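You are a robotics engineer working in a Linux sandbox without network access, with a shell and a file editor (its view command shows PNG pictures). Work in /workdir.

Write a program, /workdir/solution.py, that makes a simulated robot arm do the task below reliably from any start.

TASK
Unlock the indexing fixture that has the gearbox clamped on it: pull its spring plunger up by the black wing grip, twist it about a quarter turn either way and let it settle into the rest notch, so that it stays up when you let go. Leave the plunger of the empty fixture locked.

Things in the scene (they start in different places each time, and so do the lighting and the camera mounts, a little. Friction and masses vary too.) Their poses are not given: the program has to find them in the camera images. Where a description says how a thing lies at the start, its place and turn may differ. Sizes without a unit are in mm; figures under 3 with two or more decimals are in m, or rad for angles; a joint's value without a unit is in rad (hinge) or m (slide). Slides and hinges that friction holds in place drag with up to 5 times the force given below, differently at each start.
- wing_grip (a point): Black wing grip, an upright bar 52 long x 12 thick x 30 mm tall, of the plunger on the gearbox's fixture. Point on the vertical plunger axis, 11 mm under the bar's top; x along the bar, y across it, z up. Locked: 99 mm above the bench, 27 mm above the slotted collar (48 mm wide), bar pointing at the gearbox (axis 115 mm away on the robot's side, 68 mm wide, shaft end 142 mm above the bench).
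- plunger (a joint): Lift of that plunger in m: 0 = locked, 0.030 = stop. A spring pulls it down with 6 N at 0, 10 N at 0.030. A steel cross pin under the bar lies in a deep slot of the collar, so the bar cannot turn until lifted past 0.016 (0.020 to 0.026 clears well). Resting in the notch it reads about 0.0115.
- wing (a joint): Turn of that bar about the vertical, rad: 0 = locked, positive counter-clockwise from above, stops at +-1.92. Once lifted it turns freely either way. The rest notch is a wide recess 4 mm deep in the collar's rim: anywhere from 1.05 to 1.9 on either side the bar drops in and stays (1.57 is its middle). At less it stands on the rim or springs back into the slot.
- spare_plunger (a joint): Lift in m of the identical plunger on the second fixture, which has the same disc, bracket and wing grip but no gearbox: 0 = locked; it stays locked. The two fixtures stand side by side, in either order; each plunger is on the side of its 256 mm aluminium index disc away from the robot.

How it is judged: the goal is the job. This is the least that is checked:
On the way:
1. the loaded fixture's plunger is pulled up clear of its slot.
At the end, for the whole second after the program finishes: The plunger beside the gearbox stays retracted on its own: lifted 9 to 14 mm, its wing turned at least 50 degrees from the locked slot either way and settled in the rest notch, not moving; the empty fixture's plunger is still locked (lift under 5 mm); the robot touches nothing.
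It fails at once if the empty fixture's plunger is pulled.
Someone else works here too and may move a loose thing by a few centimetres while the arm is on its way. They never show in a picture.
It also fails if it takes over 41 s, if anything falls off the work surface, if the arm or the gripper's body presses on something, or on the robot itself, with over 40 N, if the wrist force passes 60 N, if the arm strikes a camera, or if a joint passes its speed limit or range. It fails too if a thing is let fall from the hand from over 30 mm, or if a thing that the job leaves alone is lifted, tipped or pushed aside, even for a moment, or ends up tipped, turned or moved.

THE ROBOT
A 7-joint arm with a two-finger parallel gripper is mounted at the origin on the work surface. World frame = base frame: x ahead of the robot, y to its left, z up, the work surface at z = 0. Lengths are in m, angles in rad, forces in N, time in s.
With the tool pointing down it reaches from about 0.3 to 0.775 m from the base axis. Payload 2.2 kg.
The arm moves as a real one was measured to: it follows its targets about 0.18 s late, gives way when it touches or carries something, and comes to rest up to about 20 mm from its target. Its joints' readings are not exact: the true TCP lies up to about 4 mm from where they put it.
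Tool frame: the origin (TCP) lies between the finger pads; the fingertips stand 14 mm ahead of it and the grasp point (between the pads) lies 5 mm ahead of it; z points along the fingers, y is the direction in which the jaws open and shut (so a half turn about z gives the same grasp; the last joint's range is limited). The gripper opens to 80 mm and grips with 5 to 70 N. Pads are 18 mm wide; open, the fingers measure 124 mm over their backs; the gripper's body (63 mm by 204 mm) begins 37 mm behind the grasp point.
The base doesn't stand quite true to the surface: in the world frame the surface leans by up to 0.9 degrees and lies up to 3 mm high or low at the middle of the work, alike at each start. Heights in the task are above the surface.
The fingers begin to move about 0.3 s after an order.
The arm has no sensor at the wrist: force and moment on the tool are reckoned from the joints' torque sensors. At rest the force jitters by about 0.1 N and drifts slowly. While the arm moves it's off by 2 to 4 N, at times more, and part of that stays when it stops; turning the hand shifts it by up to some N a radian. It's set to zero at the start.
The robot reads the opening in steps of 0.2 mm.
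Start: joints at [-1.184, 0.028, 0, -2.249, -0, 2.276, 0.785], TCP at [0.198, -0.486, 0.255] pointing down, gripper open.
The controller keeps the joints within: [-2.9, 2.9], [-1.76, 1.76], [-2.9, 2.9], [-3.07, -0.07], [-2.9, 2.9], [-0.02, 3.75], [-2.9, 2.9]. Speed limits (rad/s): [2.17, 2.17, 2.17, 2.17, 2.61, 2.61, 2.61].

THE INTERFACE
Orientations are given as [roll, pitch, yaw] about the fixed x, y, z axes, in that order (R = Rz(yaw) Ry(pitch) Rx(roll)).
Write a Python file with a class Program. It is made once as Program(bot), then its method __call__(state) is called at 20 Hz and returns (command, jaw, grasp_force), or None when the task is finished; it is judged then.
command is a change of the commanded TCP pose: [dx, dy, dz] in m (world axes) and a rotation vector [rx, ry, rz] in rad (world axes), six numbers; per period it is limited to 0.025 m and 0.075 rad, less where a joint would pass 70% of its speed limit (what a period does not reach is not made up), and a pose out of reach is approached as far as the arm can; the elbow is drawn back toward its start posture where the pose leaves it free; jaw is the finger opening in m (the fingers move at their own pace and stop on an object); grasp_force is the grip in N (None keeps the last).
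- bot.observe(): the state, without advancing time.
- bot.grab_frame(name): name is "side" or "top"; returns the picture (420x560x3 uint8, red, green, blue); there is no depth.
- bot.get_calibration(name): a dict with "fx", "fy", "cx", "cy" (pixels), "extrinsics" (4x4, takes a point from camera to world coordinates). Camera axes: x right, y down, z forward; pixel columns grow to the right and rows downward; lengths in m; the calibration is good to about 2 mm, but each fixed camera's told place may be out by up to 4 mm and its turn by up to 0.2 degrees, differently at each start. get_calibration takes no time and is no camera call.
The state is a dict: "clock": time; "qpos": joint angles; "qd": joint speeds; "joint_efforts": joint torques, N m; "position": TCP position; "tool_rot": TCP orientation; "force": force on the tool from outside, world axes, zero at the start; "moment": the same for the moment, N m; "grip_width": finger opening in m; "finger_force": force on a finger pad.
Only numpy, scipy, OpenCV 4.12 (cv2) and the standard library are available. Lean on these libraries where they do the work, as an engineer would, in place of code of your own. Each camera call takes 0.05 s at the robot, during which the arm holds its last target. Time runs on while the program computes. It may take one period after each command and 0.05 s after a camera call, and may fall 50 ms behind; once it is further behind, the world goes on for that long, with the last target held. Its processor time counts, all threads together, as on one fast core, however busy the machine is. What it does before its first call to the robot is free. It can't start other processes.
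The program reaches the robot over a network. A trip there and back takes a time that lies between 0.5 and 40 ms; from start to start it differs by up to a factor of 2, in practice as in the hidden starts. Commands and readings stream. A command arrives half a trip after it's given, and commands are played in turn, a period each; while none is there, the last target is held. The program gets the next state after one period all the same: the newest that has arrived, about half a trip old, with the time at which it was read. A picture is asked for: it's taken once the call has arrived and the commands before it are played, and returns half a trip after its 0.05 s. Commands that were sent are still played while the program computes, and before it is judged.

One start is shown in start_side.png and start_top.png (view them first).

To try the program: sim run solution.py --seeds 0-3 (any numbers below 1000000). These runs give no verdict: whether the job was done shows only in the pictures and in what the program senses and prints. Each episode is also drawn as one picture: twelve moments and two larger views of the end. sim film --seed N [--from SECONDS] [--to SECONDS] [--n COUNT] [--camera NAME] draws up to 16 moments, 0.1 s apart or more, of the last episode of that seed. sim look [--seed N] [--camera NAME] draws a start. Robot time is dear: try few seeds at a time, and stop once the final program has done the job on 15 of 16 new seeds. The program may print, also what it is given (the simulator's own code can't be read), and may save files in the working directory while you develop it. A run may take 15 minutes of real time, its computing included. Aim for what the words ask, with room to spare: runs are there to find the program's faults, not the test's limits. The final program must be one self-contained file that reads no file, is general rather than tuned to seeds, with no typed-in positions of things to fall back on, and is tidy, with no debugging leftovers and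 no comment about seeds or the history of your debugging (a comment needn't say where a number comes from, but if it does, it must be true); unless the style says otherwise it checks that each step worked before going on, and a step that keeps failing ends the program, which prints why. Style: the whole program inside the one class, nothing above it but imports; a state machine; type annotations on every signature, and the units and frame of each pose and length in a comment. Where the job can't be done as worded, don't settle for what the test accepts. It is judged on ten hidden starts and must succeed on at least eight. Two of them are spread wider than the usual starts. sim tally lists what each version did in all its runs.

View /workdir/start_side.png

View /workdir/start_top.png

```bash
cd /workdir; ls -la; sim --help; sim run --help; sim look --help; sim film --help; nproc; python3 -V
```

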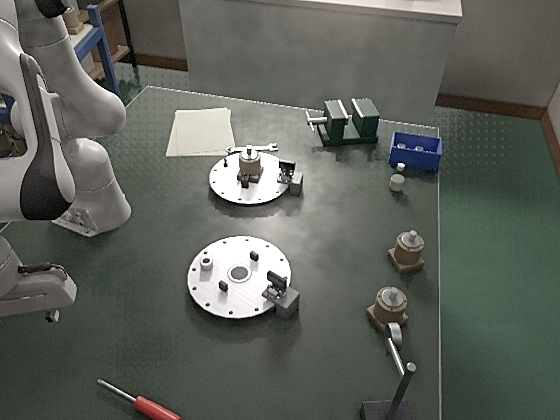

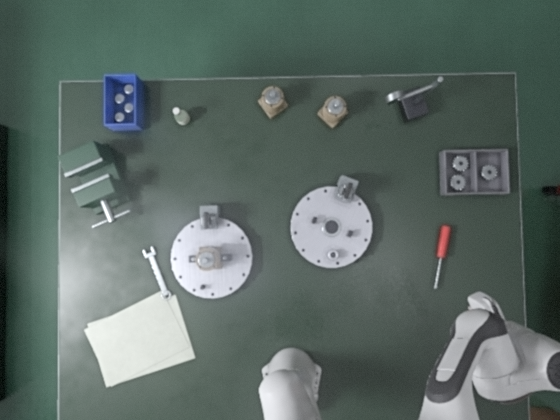

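```text
total 640
drwxr-xr-x  3 agent agent   4096 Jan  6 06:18 .
drwxr-xr-x 23 root  root    4096 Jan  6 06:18 ..
drwxr-xr-x  2 agent agent   4096 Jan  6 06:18 pics
-rw-r--r--  1 agent agent 348990 Jan  1  1970 start_side.png
-rw-r--r--  1 agent agent 290751 Jan  1  1970 start_top.png
usage: sim [-h] {run,look,film,tally} ...

positional arguments:
  {run,look,film,tally}

options:
  -h, --help            show this help message and exit
usage: sim run [-h] [--seeds SEEDS] [--film] program

positional arguments:
  program

options:
  -h, --help     show this help message and exit
  --seeds SEEDS
  --film
usage: sim look [-h] [--seed SEED] [--camera CAMERA]

options:
  -h, --help       show this help message and exit
  --seed SEED
  --camera CAMERA
usage: sim film [-h] [--seed SEED] [--from START] [--to STOP] [--n N]
                [--camera CAMERA]

options:
  -h, --help       show this help message and exit
  --seed SEED
  --from START
  --to STOP
  --n N
  --camera CAMERA
4
Python 3.13.15
```

```bash
cd /workdir; mkdir -p dev; cat > dev/cap.py <<'E'
import numpy as np, cv2, pickle, time, os
class Program:
    def __init__(self, bot):
        self.bot=bot
    def __call__(self, s):
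        d={'state':s}
        for n in ('top','side'):
            d[n]=[self.bot.grab_frame(n) for _ in range(3)]
            d[n+'_cal']=self.bot.get_calibration(n)
        k=len([f for f in os.listdir('/workdir/dev') if f.startswith('cap_')])
        print(k, s, d['top_cal'], d['side_cal'])
        pickle.dump(d,open('/workdir/dev/cap_%03d.pkl'%k,'wb'))
        return None
E
sim run dev/cap.py --seeds 0-1; ls dev pics
python3 -c "
import cv2
a=cv2.imread('start_side.png');b=cv2.imread('start_top.png')
cv2.imwrite('dev/z1.png',cv2.resize(a[130:330,170:330],None,fx=6,fy=6,interpolation=cv2.INTER_CUBIC))
cv2.imwrite('dev/z2.png',cv2.resize(b[160:310,160:390],None,fx=6,fy=6,interpolation=cv2.INTER_CUBIC))"
```

View /workdir/dev/z1.png

View /workdir/dev/z2.png

```text
seed 0: ran (1.65 s)
  peaks (forces smoothed over 0.04 s; joint_speed as a share of its limit): {'wrist_N': 0.04, 'joint_speed': 0.0}
  printed:
    1 {'clock': 0.0, 'qpos': array([-1.18410203e+00,  2.76951347e-02,  1.04074069e-04, -2.25252187e+00,
            8.91551739e-08,  2.27659223e+00,  7.85403851e-01]), 'qd': array([-0.00240692, -0.00146632, -0.00205675, -0.00136117,  0.00045795,
            0.00350266,  0.00077166]), 'joint_efforts': array([  0.31201669, -29.31635371,   0.33340239,  21.53440686,
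             0.47487069,   2.44382554,   0.02936848]), 'position': array([ 0.19750366, -0.48488847,  0.25313721]), 'tool_rot': array([-3.14158973,  0.00362478, -1.18400488]), 'force': array([0., 0., 0.]), 'moment': array([-0.00243106, -0.0015725 , -0.00365671]), 'finger_force': 0.0, 'grip_width': 0.08058499999999999} {'fx': 388.0307610916009, 'fy': 388.0307610916009, 'cx': 277.6405343625557, 'cy': 209.31586276678746, 'extrinsics': array([[-5.90908722e-03, -9.97674822e-01,  6.78972129e-02,
             4.54607003e-01],
           [-9.99981962e-01,  5.82235435e-03, -1.47523414e-03,
             1.60865966e-02],
           [ 1.07648233e-03, -6.79047055e-02, -9.97691231e-01,
             1.25109863e+00],
           [ 0.00000000e+00,  0.00000000e+00,  0.00000000e+00,
             1.00000000e+00]])} {'fx': 442.3274001188093, 'fy': 442.3274001188093, 'cx': 283.38089835033, 'cy': 210.84400281997412, 'extrinsics': array([[ 0.97093996,  0.15914625, -0.17874023,  0.73734536],
           [ 0.23929801, -0.65643111,  0.71542621, -0.79633944],
           [-0.00347324, -0.73740808, -0.67543857,  0.88127943],
           [ 0.        ,  0.        ,  0.        ,  1.        ]])}
seed 1: ran (1.65 s)
  peaks (forces smoothed over 0.04 s; joint_speed as a share of its limit): {'wrist_N': 0.04, 'joint_speed': 0.0}
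  printed:
    0 {'clock': 0.0, 'qpos': array([-1.18409947e+00,  2.76974766e-02,  1.00510338e-04, -2.25252442e+00,
            8.11024050e-07,  2.27659899e+00,  7.85398801e-01]), 'qd': array([-0.00206119, -0.00058831,  0.00245386,  0.0006841 ,  0.00075472,
            0.00170809,  0.00144899]), 'joint_efforts': array([ 3.12573900e-01, -2.93122076e+01,  3.35395601e-01,  2.15393424e+01,
            4.78564035e-01,  2.44541796e+00,  2.93035627e-02]), 'position': array([ 0.19750331, -0.48488883,  0.25313547]), 'tool_rot': array([-3.14158926,  0.0036229 , -1.18400131]), 'force': array([0., 0., 0.]), 'moment': array([ 0.00360847, -0.00825602,  0.00244263]), 'finger_force': 0.0, 'grip_width': 0.08058499999999999} {'fx': 388.0307610916009, 'fy': 388.0307610916009, 'cx': 277.6405343625557, 'cy': 209.31586276678746, 'extrinsics': array([[-2.02152482e-02, -9.96790107e-01,  7.74649981e-02,
             4.39856624e-01],
           [-9.99793179e-01,  2.03267170e-02,  6.50657289e-04,
             2.58758371e-02],
           [-2.22317784e-03, -7.74358235e-02, -9.96994860e-01,
             1.27394291e+00],
           [ 0.00000000e+00,  0.00000000e+00,  0.00000000e+00,
             1.00000000e+00]])} {'fx': 442.3274001188093, 'fy': 442.3274001188093, 'cx': 283.38089835033, 'cy': 210.84400281997412, 'extrinsics': array([[ 0.97584826,  0.12504004, -0.1791233 ,  0.73703223],
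           [ 0.21609557, -0.67260448,  0.70774708, -0.78182031],
           [-0.03198241, -0.72936151, -0.68338051,  0.8954805 ],
           [ 0.        ,  0.        ,  0.        ,  1.        ]])}
2 run
dev:
cap.py
cap_000.pkl
cap_001.pkl

pics:
```

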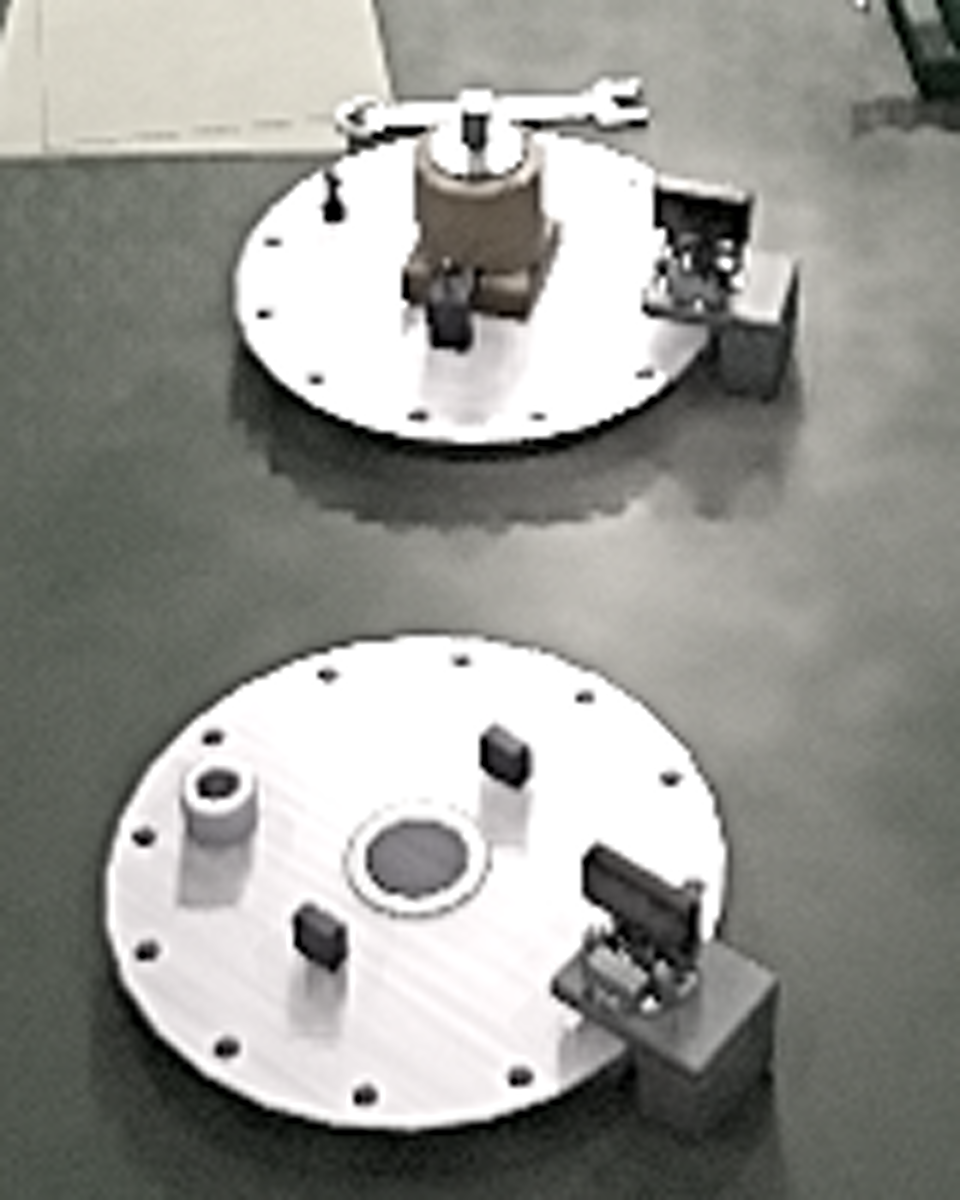

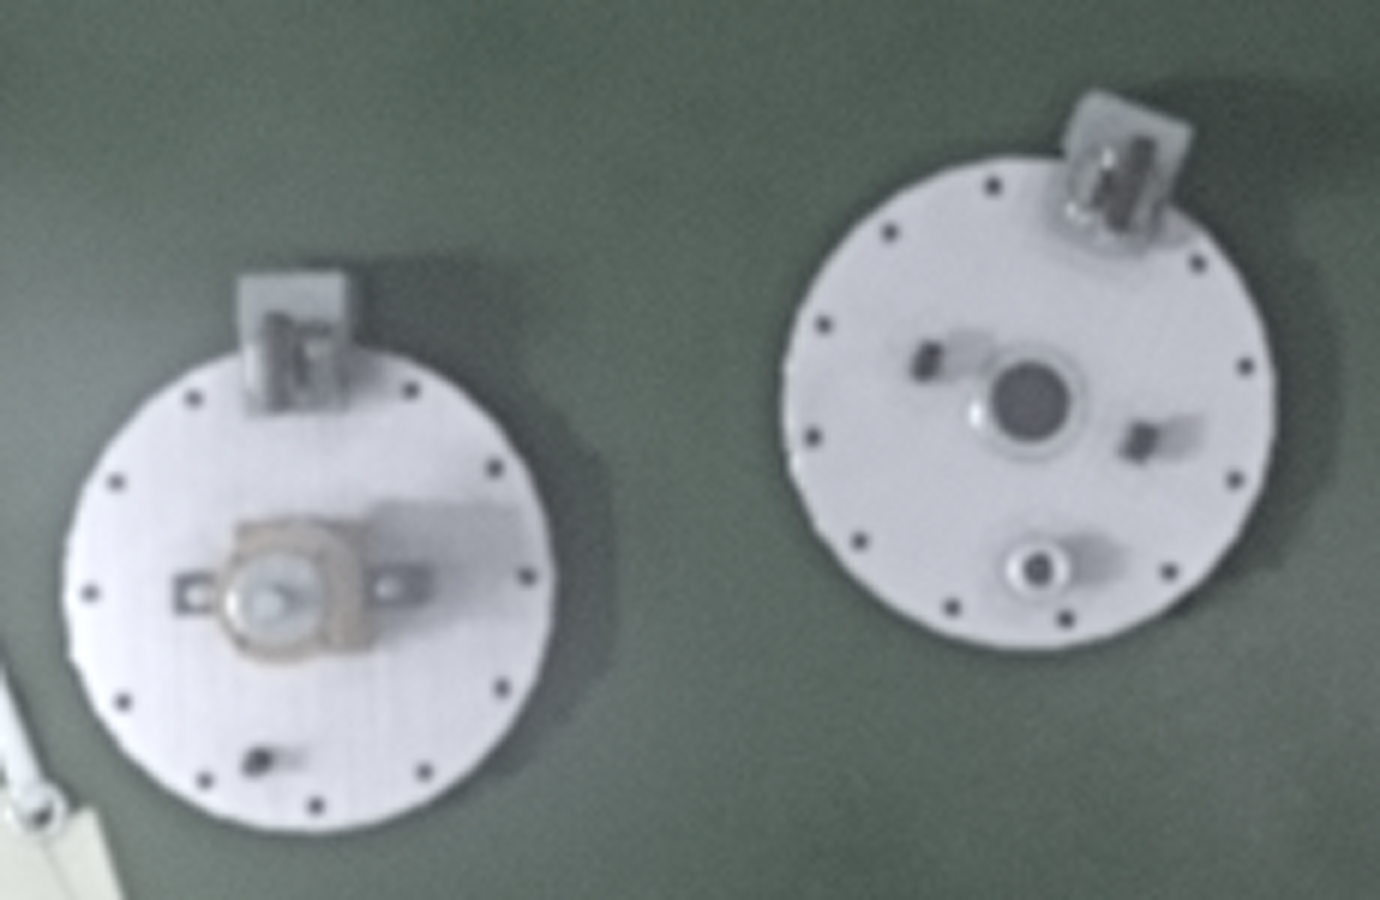

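```bash
cd /workdir; rm dev/cap_*; cat > dev/cap.py <<'E'
import numpy as np, cv2, pickle, time, os
class Program:
    def __init__(self, bot):
        self.bot=bot
    def __call__(self, s):
        d={'state':s}
        for n in ('top','side'):
            d[n]=[self.bot.grab_frame(n) for _ in range(2)]
            d[n+'_cal']=self.bot.get_calibration(n)
        k=int(abs(d['top_cal']['extrinsics'][0,3])*1e6)
        print(k)
        pickle.dump(d,open('/workdir/dev/cap_%d.pkl'%k,'wb'))
        return None
E
sim run dev/cap.py --seeds 0-11 | tee dev/cap.log | grep -v peaks; ls pics
python3 - <<'E'
import re,os,pickle,cv2,numpy as np
t=open('dev/cap.log').read()
for s,k in re.findall(r'seed (\d+):.*?printed:\s+(\d+)',t,re.S):
    os.rename(f'dev/cap_{k}.pkl',f'dev/s{int(s):03d}.pkl')
for n in ('top','side'):
    im=[pickle.load(open(f'dev/s{i:03d}.pkl','rb'))[n][0][:,:,::-1] for i in range(12)]
    cv2.imwrite(f'dev/all_{n}.png',np.vstack([np.hstack(im[i:i+3]) for i in range(0,12,3)]))
E
```

View /workdir/dev/all_top.png

View /workdir/dev/all_side.png

```text
seed 0: ran (1.53 s)
  printed:
    454607
seed 1: ran (1.53 s)
  printed:
    439856
seed 2: ran (1.53 s)
  printed:
    449570
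seed 3: ran (1.53 s)
  printed:
    462848
seed 4: ran (1.55 s)
  printed:
    440555
seed 5: ran (1.53 s)
  printed:
    448663
seed 6: ran (1.53 s)
  printed:
    476724
seed 7: ran (1.52 s)
  printed:
    436951
seed 8: ran (1.52 s)
  printed:
    470740
seed 9: ran (1.55 s)
  printed:
    447963
seed 10: ran (1.53 s)
  printed:
    475592
seed 11: ran (1.52 s)
  printed:
    446990
12 run
```

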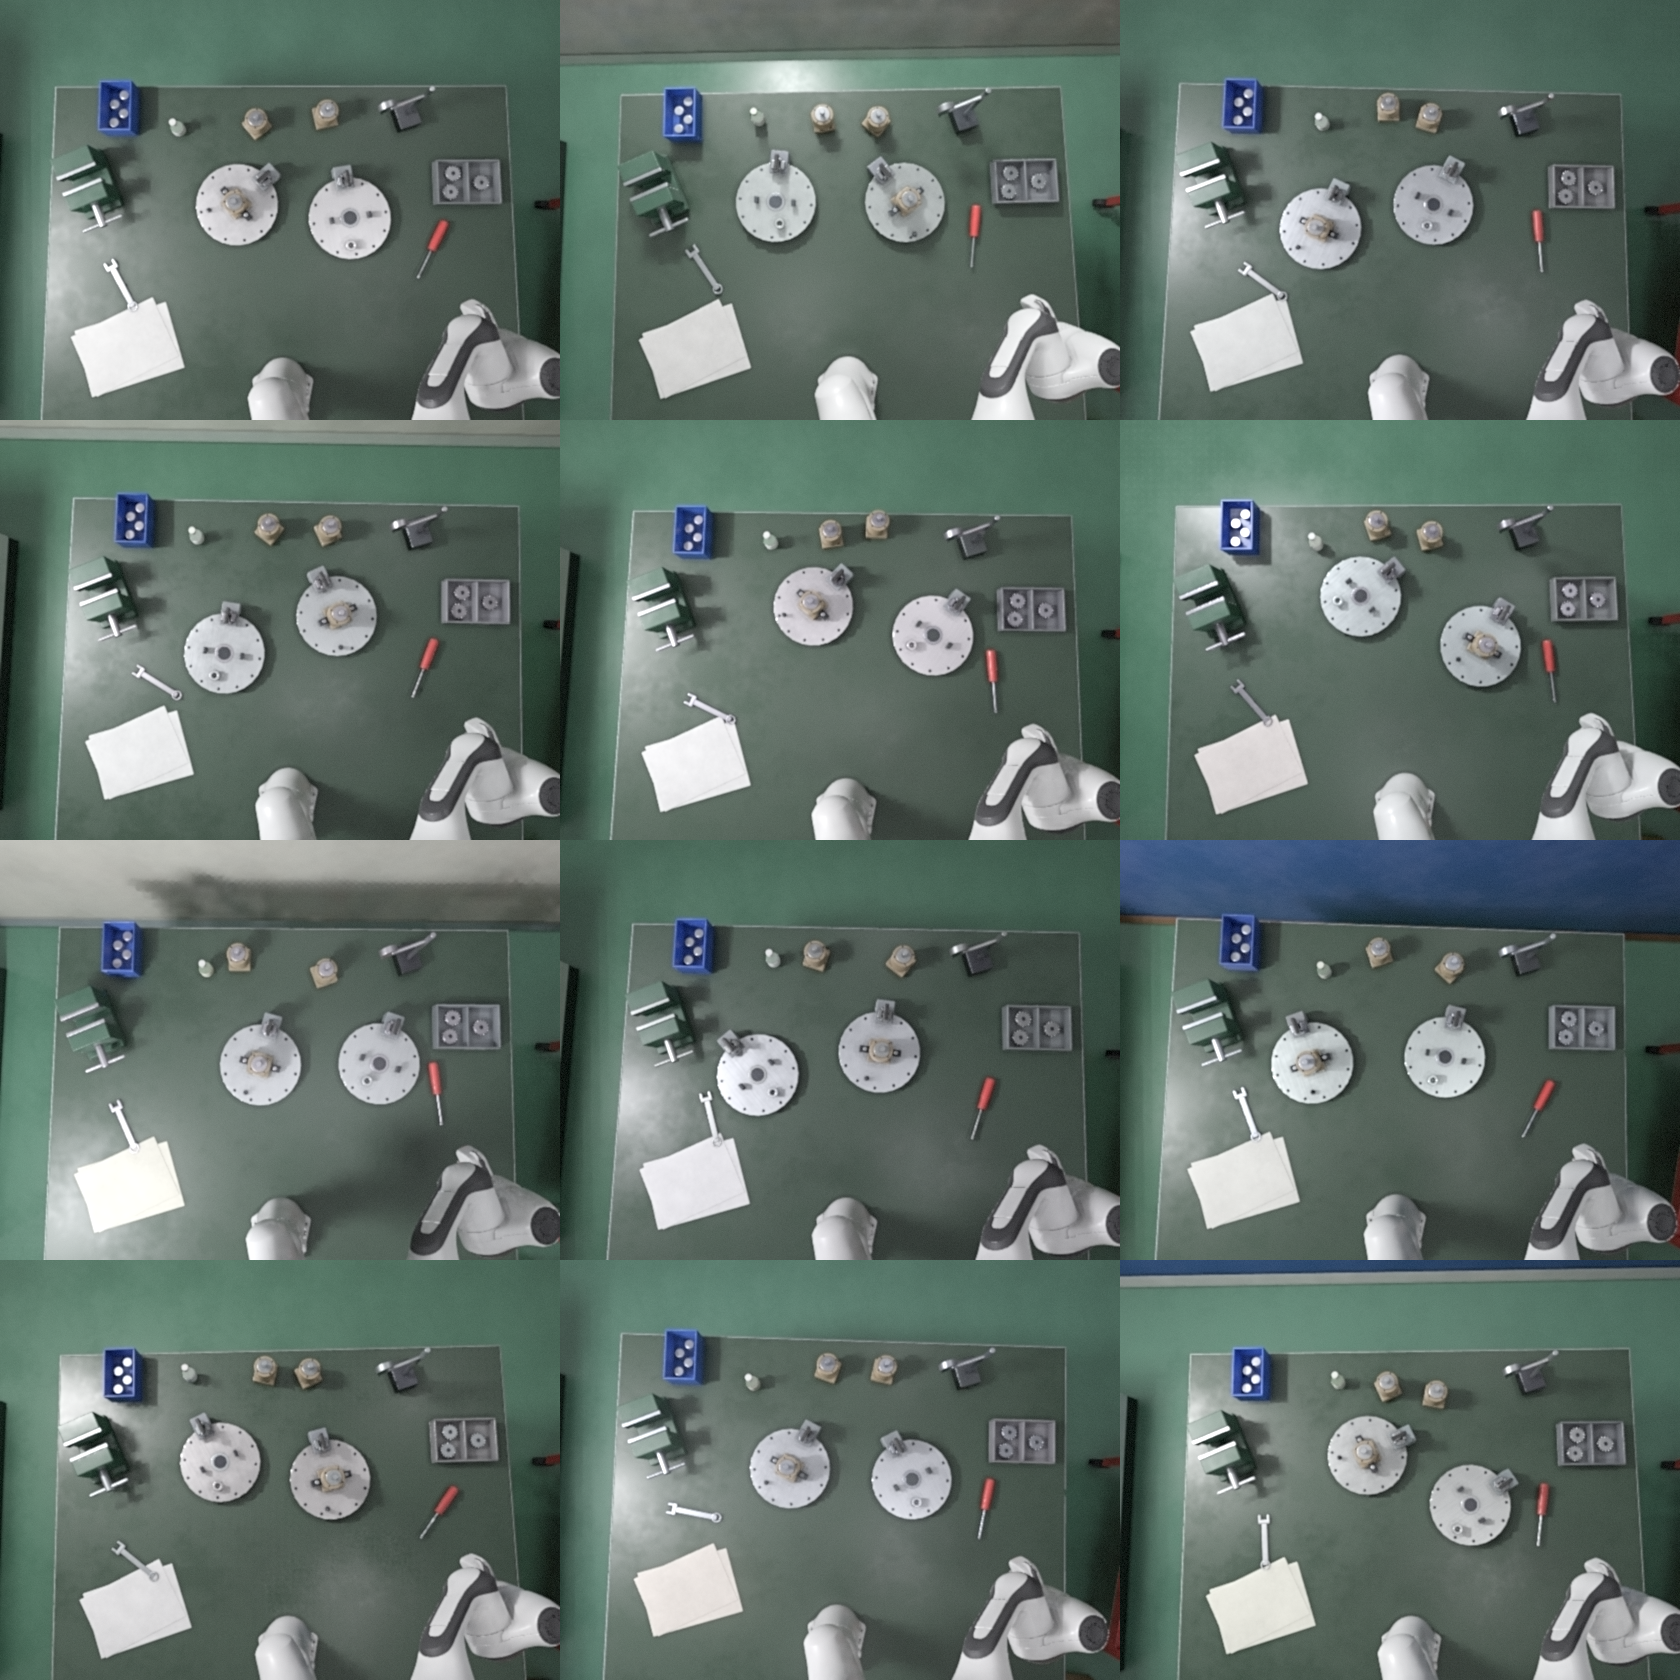

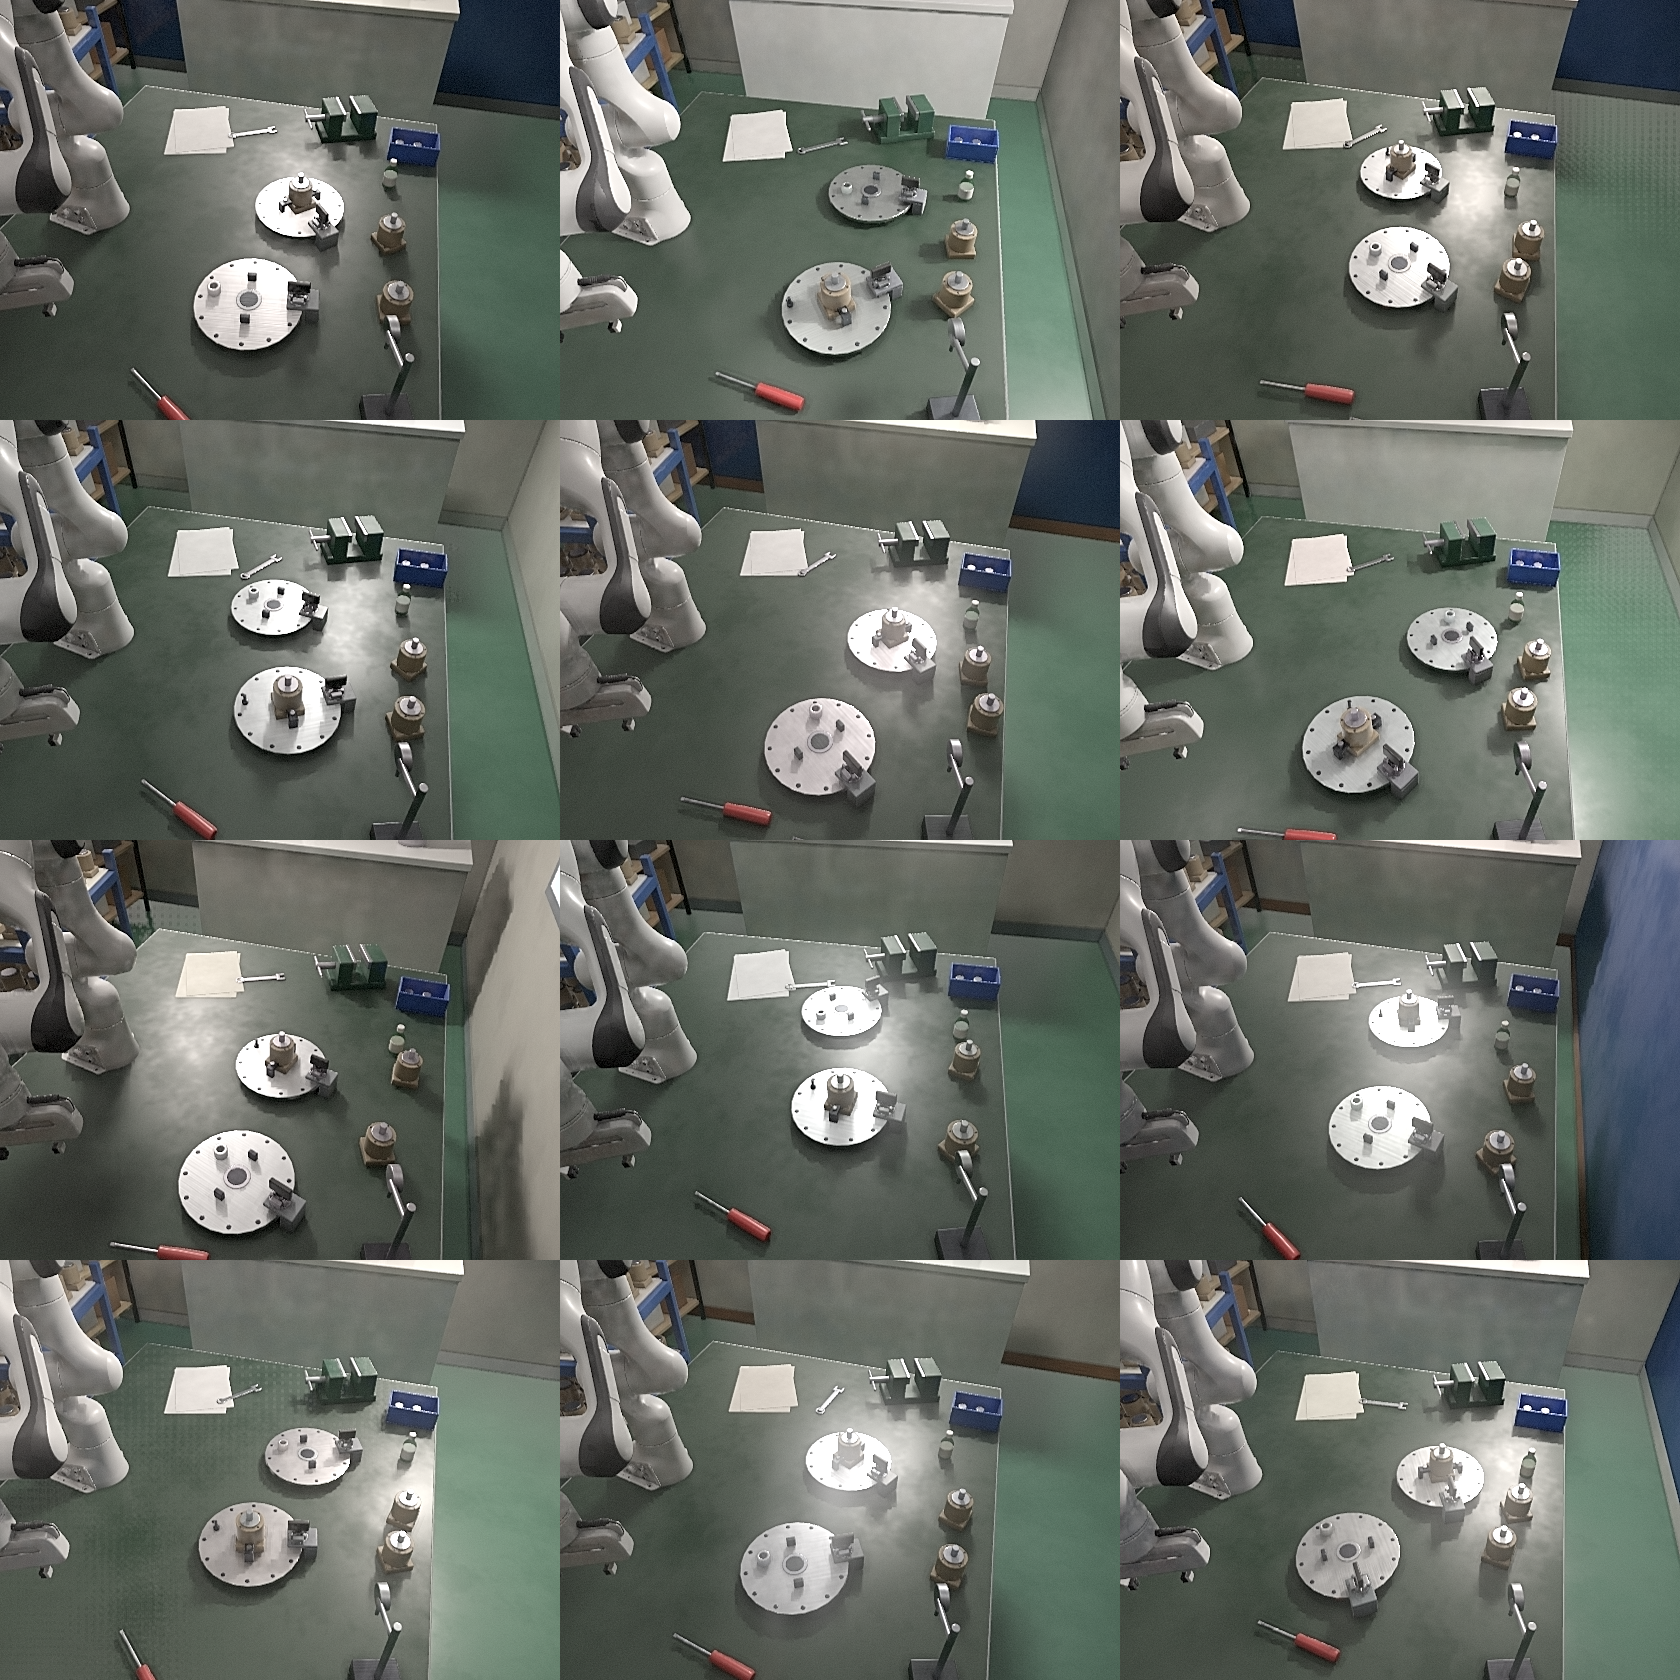

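```bash
cd /workdir; cat > dev/geo.py <<'E'
import pickle,cv2,numpy as np,glob
from scipy.optimize import least_squares
from scipy.ndimage import map_coordinates
def proj(c,P):
    T=c['extrinsics'];p=(P-T[:3,3])@T[:3,:3]
    return np.stack([c['fx']*p[...,0]/p[...,2]+c['cx'],c['fy']*p[...,1]/p[...,2]+c['cy']],-1)
def rect(im,c,x0,y0,z,nx,ny,s):
    X,Y=np.meshgrid(x0+s*np.arange(nx),y0+s*np.arange(ny))
    uv=proj(c,np.stack([X,Y,np.full_like(X,z)],-1)).astype(np.float32)
    return cv2.remap(im,uv[...,0],uv[...,1],cv2.INTER_CUBIC)
def spots(im):
    g=cv2.cvtColor(im,cv2.COLOR_RGB2GRAY).astype(np.float32)
    return g
def hole(g,uv):
    u,v=uv
    for _ in range(3):
        p=cv2.getRectSubPix(g,(7,7),(float(u),float(v)))
        yy,xx=np.mgrid[-3:4,-3:4]
        bh=cv2.morphologyEx(g,cv2.MORPH_BLACKHAT,cv2.getStructuringElement(cv2.MORPH_ELLIPSE,(7,7)))
        p=cv2.getRectSubPix(bh,(7,7),(float(u),float(v)))*(xx**2+yy**2<=9)
        w=np.clip(p-.35*p.max(),0,None)
        if w.sum()==0: return uv,0
        u+=(w*xx).sum()/w.sum();v+=(w*yy).sum()/w.sum()
    return (u,v),p.max()
if __name__=='__main__':
  out={}
  for f in sorted(glob.glob('dev/s0*.pkl')):
    d=pickle.load(open(f,'rb'));c=d['top_cal'];im=np.mean(d['top'],0).astype(np.uint8)
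    Z=.03
    r=rect(im,c,.1,-.6,Z,400,600,.002);g=cv2.cvtColor(r,cv2.COLOR_RGB2GRAY)
    cs=cv2.HoughCircles(g,cv2.HOUGH_GRADIENT_ALT,1,100,param1=100,param2=.7,minRadius=58,maxRadius=70)
    gt=spots(im);gs=spots(np.mean(d['side'],0).astype(np.uint8))
    bh=cv2.morphologyEx(gt,cv2.MORPH_BLACKHAT,cv2.getStructuringElement(cv2.MORPH_ELLIPSE,(7,7)))
    out[f]=[]
    for x,y,R in cs[0]:
        C=np.array([.1+x*.002,-.6+y*.002])
        def ring(p):
            a=p[3]+np.arange(12)*np.pi/6
            return np.stack([p[0]+p[4]*np.cos(a),p[1]+p[4]*np.sin(a),np.full(12,p[2])],-1)
        ph=np.radians(np.arange(0,30,.5));sc=[np.median(map_coordinates(bh,proj(c,ring([*C,Z,a,.115])).T[::-1],order=1)) for a in ph]
        p=np.array([*C,Z,ph[np.argmax(sc)],.115])
        H=[hole(gt,u) for u in proj(c,ring(p))];ut=np.array([h[0] for h in H])
        s=least_squares(lambda q:(proj(c,ring([q[0],q[1],Z,q[2],q[3]]))-ut).ravel(),p[[0,1,3,4]],loss='cauchy',f_scale=.2)
        p[[0,1,3,4]]=s.x
        rt=np.median(np.abs(s.fun))
        cs_=d['side_cal']
        bs=cv2.morphologyEx(gs,cv2.MORPH_BLACKHAT,cv2.getStructuringElement(cv2.MORPH_ELLIPSE,(7,7)))
        cam=c['extrinsics'][:3,3]
        def at(z,dx=0):
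            k=(cam[2]-z)/(cam[2]-Z);return [*(cam[:2]+(p[:2]-cam[:2])*k+[dx,0]),z,p[3],p[4]*k]
        best=max((np.median(map_coordinates(bs,proj(cs_,ring(at(z,dx))).T[::-1],order=1)),z,dx) for z in np.arange(.01,.06,.002) for dx in np.arange(-.01,.011,.002))
        us=np.array([hole(gs,u)[0] for u in proj(cs_,ring(at(*best[1:])))])
        s=least_squares(lambda q:np.r_[(proj(c,ring(q))-ut).ravel(),(proj(cs_,ring(q))-us).ravel()],at(best[1]),loss='soft_l1',f_scale=1)
        s2=least_squares(lambda q:(proj(cs_,ring([q[0],q[1],s.x[2],q[2],q[3]]))-us).ravel(),s.x[[0,1,3,4]],loss='cauchy',f_scale=.2)
        print(f,'R %.1f'%(R*2),np.round(p*[1e3,1e3,1e3,57.3,1e3],1),'res %.2f'%rt,np.round(best,3),np.round(s.x*[1e3,1e3,1e3,57.3,1e3],1),np.round(s2.x*[1e3,1e3,57.3,1e3],1))
        out[f].append(s.x)
  pickle.dump(out,open('dev/fits.p','wb'))
E
python3 dev/geo.py
```

```text
dev/s000.pkl R 129.5 [555.6 143.8  30.   11.8 115.1] res 0.03 [ 9.3305e+01  3.0000e-02 -6.0000e-03] [552.6 142.8  32.2  11.6 114.9] [550.2 141.3  11.6 115.1]
dev/s000.pkl R 131.3 [ 510.9 -211.9   30.     9.1  115. ] res 0.04 [ 1.78652e+02  2.80000e-02 -6.00000e-03] [ 507.8 -212.5   31.3    9.   115.3] [ 506.5 -213.1    8.9  115.5]
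dev/s001.pkl R 132.1 [566.3 227.3  30.   23.6 114.9] res 0.06 [9.5235e+01 2.0000e-02 0.0000e+00] [568.  229.   20.4  23.5 116.2] [568.4 229.1  23.5 116.2]
dev/s001.pkl R 130.0 [ 556.7 -189.4   30.     6.9  114.6] res 0.05 [1.27837e+02 2.00000e-02 0.00000e+00] [ 558.3 -191.4   19.5    6.8  115.7] [ 558.4 -191.2    6.7  116.2]
dev/s002.pkl R 130.6 [ 558.8 -100.5   30.     3.   115.1] res 0.03 [ 1.82114e+02  3.20000e-02 -2.00000e-03] [ 558.1 -100.4   33.1    3.1  114.9] [ 557.9 -100.9    3.1  114.7]
dev/s002.pkl R 128.7 [476.3 260.9  30.    6.  115.3] res 0.08 [ 1.59682e+02  3.20000e-02 -2.00000e-03] [475.2 260.1  32.8   6.1 114.9] [474.3 259.9   6.1 114.7]
dev/s003.pkl R 131.2 [ 565.8 -145.2   30.    26.3  115.2] res 0.03 [1.64461e+02 3.20000e-02 0.00000e+00] [ 566.3 -144.8   30.9   26.2  114.6] [ 566.6 -144.5   26.2  114.5]
dev/s003.pkl R 131.1 [437.  213.6  30.   22.4 115.3] res 0.06 [1.3971e+02 3.0000e-02 2.0000e-03] [438.1 214.3  28.5  22.2 115.5] [438.4 216.5  22.  116. ]
dev/s004.pkl R 130.7 [ 528.2 -270.7   30.    24.7  114.8] res 0.06 [ 1.47814e+02  2.80000e-02 -2.00000e-03] [ 529.2 -270.6   28.8   24.7  115.3] [ 529.5 -270.4   24.6  115.4]
dev/s004.pkl R 130.3 [619.  115.8  30.   17.  114.5] res 0.04 [8.7304e+01 3.0000e-02 0.0000e+00] [619.  115.3  31.9  17.1 114.7] [619.  114.1  17.  114.6]
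dev/s005.pkl R 130.7 [ 471.  -246.4   30.    27.9  115. ] res 0.06 [ 1.70906e+02  3.00000e-02 -2.00000e-03] [ 471.2 -246.4   30.6   27.8  115.3] [ 471.  -246.    27.9  115.4]
dev/s005.pkl R 129.4 [635.6 135.1  30.    8.4 114.7] res 0.07 [1.69107e+02 3.20000e-02 0.00000e+00] [635.3 134.8  32.1   8.6 114.7] [634.9 134.8   8.6 115.1]
dev/s006.pkl R 131.3 [491.7  68.   30.   15.7 115.1] res 0.05 [1.49048e+02 3.60000e-02 6.00000e-03] [494.1  68.5  34.1  15.6 114.8] [495.9  69.2  15.3 115. ]
dev/s006.pkl R 129.7 [ 499.7 -310.2   30.    12.2  115.4] res 0.05 [1.85488e+02 3.40000e-02 2.00000e-03] [ 502.2 -308.3   35.6   11.9  114.8] [ 503.  -308.    11.8  114.5]
dev/s007.pkl R 130.7 [447.7 292.   30.   11.8 115.2] res 0.04 [ 5.851e+01  3.600e-02 -2.000e-03] [447.2 290.7  36.1  11.7 115.2] [446.4 291.   12.  115.2]
dev/s007.pkl R 129.1 [530.8 -91.5  30.   24.  115. ] res 0.05 [ 1.53117e+02  3.40000e-02 -2.00000e-03] [529.6 -91.1  34.   24.2 114.5] [529.2 -91.3  24.2 114.8]
dev/s008.pkl R 130.2 [484.9 278.5  30.   21.1 115.2] res 0.04 [ 4.9824e+01  2.8000e-02 -2.0000e-03] [484.4 278.5  28.1  20.5 115. ] [482.8 278.4  20.9 115. ]
dev/s008.pkl R 131.0 [ 513.6 -143.5   30.    17.8  115.1] res 0.05 [ 1.58584e+02  2.80000e-02 -2.00000e-03] [ 512.3 -144.1   27.8   17.7  115.4] [ 511.4 -144.5   17.8  115.2]
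dev/s009.pkl R 129.9 [ 504.7 -132.7   30.    20.2  122.3] res 0.74 [ 1.6668e+01  2.8000e-02 -6.0000e-03] [ 503.1 -134.2   31.    19.9  122.1] [ 503.1 -133.6   20.2  121.8]
dev/s009.pkl R 131.0 [573.8 206.7  30.   25.1 115. ] res 0.06 [ 1.40975e+02  3.20000e-02 -1.00000e-02] [569.3 205.2  34.9  25.  115.3] [564.7 203.4  25.2 115. ]
dev/s010.pkl R 130.5 [ 486.6 -229.3   30.    29.   114.9] res 0.04 [ 1.2005e+02  3.8000e-02 -2.0000e-03] [ 486.4 -227.6   38.5   29.   114.5] [ 486.8 -227.3   28.8  115.1]
dev/s010.pkl R 130.4 [511.8 165.2  30.    3.3 115. ] res 0.04 [ 5.1527e+01  4.0000e-02 -2.0000e-03] [511.4 163.3  42.2   3.2 114.3] [511.9 163.3   3.1 115.5]
dev/s011.pkl R 131.1 [584.9 136.4  30.   25.6 115. ] res 0.05 [8.9931e+01 3.4000e-02 4.0000e-03] [587.4 136.7  32.2  25.4 114.7] [588.9 137.8  24.8 115.5]
dev/s011.pkl R 129.7 [ 421.4 -194.6   30.     3.8  115.2] res 0.04 [1.23772e+02 3.40000e-02 4.00000e-03] [ 424.2 -193.5   33.8    3.8  115.3] [ 425.2 -193.5    3.6  115.4]
```

```bash
cd /workdir; cat > dev/vis.py <<'E'
import cv2
import numpy as np
from scipy.spatial import cKDTree
class Vis:
    DISC_TOP=0.031; RING_RADIUS=0.115; STATIONS=np.arange(12)*np.pi/6
    @staticmethod
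    def project(cal, points):
        pose=np.asarray(cal["extrinsics"]); local=(points-pose[:3,3])@pose[:3,:3]
        return local[...,:2]/local[...,2:]*[cal["fx"],cal["fy"]]+[cal["cx"],cal["cy"]]
    def dark_spots(self,image,cal):
        grey=cv2.cvtColor(image,cv2.COLOR_RGB2GRAY).astype(np.float32)
        grey=cv2.GaussianBlur(grey,(0,0),0.7)
        around=cv2.morphologyEx(grey,cv2.MORPH_CLOSE,np.ones((7,7),np.uint8))
        depth=around-grey
        # a spot is dark against all of its surroundings
        rim=np.ones((7,7),np.uint8); rim[1:-1,1:-1]=0
        peak=(depth==cv2.dilate(depth,np.ones((5,5),np.uint8)))&(depth>0.12*around)&(around>70)
        rows,cols=np.nonzero(peak[2:-2,2:-2]); rows+=2; cols+=2
        dv,du=np.mgrid[-2:3,-2:3].reshape(2,-1)
        w=np.clip(depth[rows[:,None]+dv,cols[:,None]+du]-0.4*depth[rows,cols][:,None],0,None)
        u=cols+w@du/w.sum(1); v=rows+w@dv/w.sum(1)
        pose=np.asarray(cal["extrinsics"])
        rays=np.column_stack([(u-cal["cx"])/cal["fx"],(v-cal["cy"])/cal["fy"],np.ones_like(u)])@pose[:3,:3].T
        pts=pose[:3,3]+rays*((self.DISC_TOP-pose[2,3])/rays[:,2:])
        return pts[:,0]+1j*pts[:,1]
    def rings(self,spots,least,tol=0.003):
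        tree=cKDTree(np.column_stack([spots.real,spots.imag]))
        pitch=2*self.RING_RADIUS*np.sin(np.pi/12)
        pairs=tree.query_pairs(pitch+0.003,output_type='ndarray')
        pairs=pairs[abs(spots[pairs[:,0]]-spots[pairs[:,1]])>pitch-0.003]
        a,b=spots[np.vstack([pairs,pairs[:,::-1]])].T
        centres=(a+b)/2+1j*(b-a)/abs(b-a)*self.RING_RADIUS*np.cos(np.pi/12)
        unit=np.exp(1j*self.STATIONS)
        holes=centres[:,None]+(a-centres)[:,None]*unit
        gap,idx=tree.query(np.stack([holes.real,holes.imag],-1),distance_upper_bound=0.007)
        votes=np.isfinite(gap).sum(1)
        out=[]
        for k in np.argsort(-votes)[:200]:
            if votes[k]<least: break
            if any(abs(centres[k]-r[0])<0.2 for r in out): continue
            seen=np.flatnonzero(np.isfinite(gap[k]))
            while len(seen)>=least:
                A=np.column_stack([np.ones(len(seen)),unit[seen]])
                fit=np.linalg.lstsq(A,spots[idx[k,seen]],rcond=None)[0]
                miss=abs(A@fit-spots[idx[k,seen]])
                if miss.max()<tol/2:
                    if abs(abs(fit[1])-self.RING_RADIUS)<0.003: out.append((fit[0],fit[1],len(seen),miss.mean()))
                    break
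                seen=np.delete(seen,miss.argmax())
        return out
    def colours(self,image,cal,xy,z):
        uv=self.project(cal,np.stack([xy.real,xy.imag,np.full(xy.shape,z)],-1)).astype(np.float32)
        return cv2.remap(image,uv[...,0],uv[...,1],cv2.INTER_LINEAR).astype(float)
if __name__=='__main__':
    import glob,pickle,time
    V=Vis();tiles=[]
    for f in sorted(glob.glob('dev/s0*.pkl')):
        d=pickle.load(open(f,'rb'))
        for n in ('top','side'):
            t=time.time();im=d[n][0];cal=d[n+'_cal'];s=V.dark_spots(im,cal);R=V.rings(s,6);t=time.time()-t
            print(f,n,len(s),'%.3f'%t,[(np.round(r[0]*1e3,1).item(),round(np.degrees(np.angle(r[1])).item()%30,1),round(abs(r[1]).item()*1e3,1),r[2],round(r[3].item()*1e3,2)) for r in R])
            if n=='top':
                for c,sp,*_ in R:
                    dirs=sp/abs(sp)*np.exp(1j*V.STATIONS)
                    patch=(np.linspace(.095,.125,7)[:,None]+1j*np.linspace(-.018,.018,7)).ravel()
                    b=V.colours(im,cal,c+dirs[:,None]*patch,.06).mean(-1)
                    b=np.median(b,1);k=b.argmin()
                    g=np.linspace(-.04,.04,21);col=V.colours(im,cal,c+g[:,None]+1j*g,.07)
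                    ref=np.median(V.colours(im,cal,c+dirs[:,None]*np.linspace(.08,.1,5),.031).reshape(-1,3),0)
                    col=col/ref
                    tan=((col[...,0]-col[...,2])/(col[...,0]+col[...,2]+1e-6)>.08).mean()
                    print('      ',np.round(np.sort(b)[:3]/np.median(b),2),'head %.1f'%np.degrees(np.angle(dirs[k])),'tan %.2f'%tan)
                    P=c+.115*dirs[k]
                    if tan>.1:
                      for m in ('top','side'):
                        I=d[m][0];u=V.project(d[m+'_cal'],np.array([P.real,P.imag,.11]));u0=u.astype(int)-20
                        T=cv2.resize(I[u0[1]:u0[1]+40,u0[0]:u0[0]+40,::-1],None,fx=6,fy=6,interpolation=cv2.INTER_CUBIC)
                        q=P+dirs[k]*np.array([.026+.006j,.026-.006j,-.026-.006j,-.026+.006j])
                        uv=(V.project(d[m+'_cal'],np.stack([q.real,q.imag,np.full(4,.11)],-1))-u0+.5)*6-.5
                        cv2.polylines(T,[uv.round().astype(np.int32)],True,(0,0,255),1);tiles.append(T)
    cv2.imwrite('dev/t.png',np.vstack([np.hstack(tiles[i:i+6]) for i in range(0,24,6)]))
E
python3 dev/vis.py
```

View /workdir/dev/t.png

```text
dev/s000.pkl top 304 0.052 [((555.5+143.7j), 11.8, 114.9, 11, 0.23), ((510.9-211.7j), 9.1, 114.9, 11, 0.33)]
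       [0.53 0.76 0.93] head -48.2 tan 0.16
       [0.54 0.8  0.95] head 9.1 tan 0.00
dev/s000.pkl side 544 0.018 [((506.3-212.9j), 8.9, 115.5, 11, 0.64), ((550.1+142.9j), 11.5, 115.2, 8, 0.76)]
dev/s001.pkl top 381 0.013 [((566.1+226.9j), 23.5, 114.6, 11, 0.32), ((556.5-189.2j), 6.9, 114.4, 10, 0.39)]
       [0.51 0.97 0.98] head -6.5 tan 0.00
       [0.56 0.78 0.88] head 36.9 tan 0.20
dev/s001.pkl side 801 0.019 [((560.6-199.1j), 6.7, 114.8, 10, 0.55), ((570.3+216.7j), 23.2, 114.8, 10, 0.97)]
dev/s002.pkl top 309 0.018 [((476.1+260.6j), 5.9, 115.0, 11, 0.39), ((558.6-100.4j), 3.0, 114.8, 11, 0.21)]
       [0.49 0.81 0.84] head -24.1 tan 0.26
       [0.64 0.8  0.91] head -27.0 tan 0.00
dev/s002.pkl side 657 0.017 [((557.4-99.2j), 3.0, 115.0, 10, 0.49), ((474.1+262.3j), 6.0, 115.3, 7, 0.62)]
dev/s003.pkl top 320 0.022 [((437.1+213.6j), 22.4, 115.1, 11, 0.39), ((565.8-145j), 26.3, 114.9, 11, 0.25)]
       [0.55 0.77 0.98] head -7.6 tan 0.00
       [0.6  0.78 0.8 ] head 26.3 tan 0.23
dev/s003.pkl side 702 0.019 [((566.6-144.5j), 26.0, 114.8, 9, 0.53), ((438.8+213j), 22.2, 114.7, 9, 0.97)]
dev/s004.pkl top 302 0.018 [((528.1-270.5j), 24.6, 114.5, 11, 0.3), ((618.9+115.8j), 16.9, 114.3, 11, 0.4)]
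       [0.57 0.84 0.88] head -35.4 tan 0.00
       [0.46 0.8  0.82] head -43.1 tan 0.17
dev/s004.pkl side 642 0.021 [((530.1-271.6j), 24.6, 115.2, 10, 0.54), ((619.4+115.9j), 16.7, 115.6, 7, 0.81)]
dev/s005.pkl top 317 0.021 [((635.5+135j), 8.4, 114.5, 11, 0.28), ((471-246j), 27.9, 114.7, 11, 0.33)]
       [0.51 0.73 0.93] head -51.6 tan 0.00
       [0.65 0.77 0.82] head -32.1 tan 0.31
dev/s005.pkl side 742 0.019 [((635+136.1j), 8.3, 115.2, 10, 0.83), ((471.2-246.4j), 27.8, 115.3, 11, 0.65)]
dev/s006.pkl top 283 0.016 [((499.6-309.9j), 12.2, 115.1, 11, 0.31), ((491.6+68j), 15.7, 114.8, 11, 0.31)]
       [0.6  0.88 0.89] head -17.8 tan 0.00
       [0.61 0.76 0.88] head -14.3 tan 0.04
dev/s006.pkl side 595 0.020 [((501.6-305.3j), 11.8, 115.2, 11, 0.35), ((495.1+72.2j), 15.2, 115.2, 10, 0.51)]
dev/s007.pkl top 294 0.020 [((447.5+291.9j), 11.8, 114.9, 11, 0.33), ((530.6-91.3j), 24.0, 114.7, 11, 0.38)]
       [0.5  0.74 0.98] head 41.8 tan 0.00
       [0.55 0.79 0.8 ] head -6.0 tan 0.23
dev/s007.pkl side 530 0.019 [((528.7-89j), 23.9, 115.0, 9, 0.66)]
dev/s008.pkl top 300 0.018 [((513.5-143.4j), 17.8, 114.9, 11, 0.36), ((484.7+278.3j), 21.0, 115.0, 11, 0.17)]
       [0.57 0.85 0.93] head -12.2 tan 0.00
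       [0.51 0.74 0.8 ] head 21.0 tan 0.20
dev/s008.pkl side 536 0.014 [((512.2-146.3j), 17.6, 115.0, 10, 0.81)]
dev/s009.pkl top 305 0.016 [((508.9-146.4j), 13.8, 114.6, 11, 0.38), ((573.8+206.6j), 25.0, 114.8, 11, 0.28)]
       [0.59 0.84 0.85] head 13.8 tan 0.10
       [0.56 0.91 0.97] head 25.0 tan 0.00
dev/s009.pkl side 744 0.019 [((501.1-146.5j), 14.0, 115.3, 9, 0.6), ((563.9+207.9j), 25.1, 115.8, 9, 0.92)]
dev/s010.pkl top 291 0.019 [((486.6-229j), 29.0, 114.7, 12, 0.32), ((511.8+165.1j), 3.3, 114.8, 11, 0.29)]
       [0.53 0.78 0.84] head 29.0 tan 0.00
       [0.53 0.8  0.88] head -26.7 tan 0.08
dev/s010.pkl side 506 0.020 [((484.1-222.6j), 28.9, 116.1, 10, 0.59)]
dev/s011.pkl top 365 0.020 [((421.3-194.5j), 3.8, 115.0, 11, 0.25), ((584.7+136.2j), 25.5, 114.7, 11, 0.31)]
       [0.61 0.93 0.93] head -56.2 tan 0.00
       [0.58 0.79 0.9 ] head -64.5 tan 0.19
dev/s011.pkl side 745 0.019 [((424.2-191.6j), 3.5, 115.9, 11, 0.56), ((588.9+139.1j), 24.9, 115.5, 9, 0.98)]
Traceback (most recent call last):
  File "/workdir/dev/vis.py", line 81, in <module>
    cv2.imwrite('dev/t.png',np.vstack([np.hstack(tiles[i:i+6]) for i in range(0,24,6)]))
                            ~~~~~~~~~^^^^^^^^^^^^^^^^^^^^^^^^^^^^^^^^^^^^^^^^^^^^^^^^^^
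ValueError: all the input array dimensions except for the concatenation axis must match exactly, but along dimension 1, the array at index 0 has size 1440 and the array at index 3 has size 480
```

```text
The path /workdir/dev/t.png does not exist. Please provide a valid path.
```

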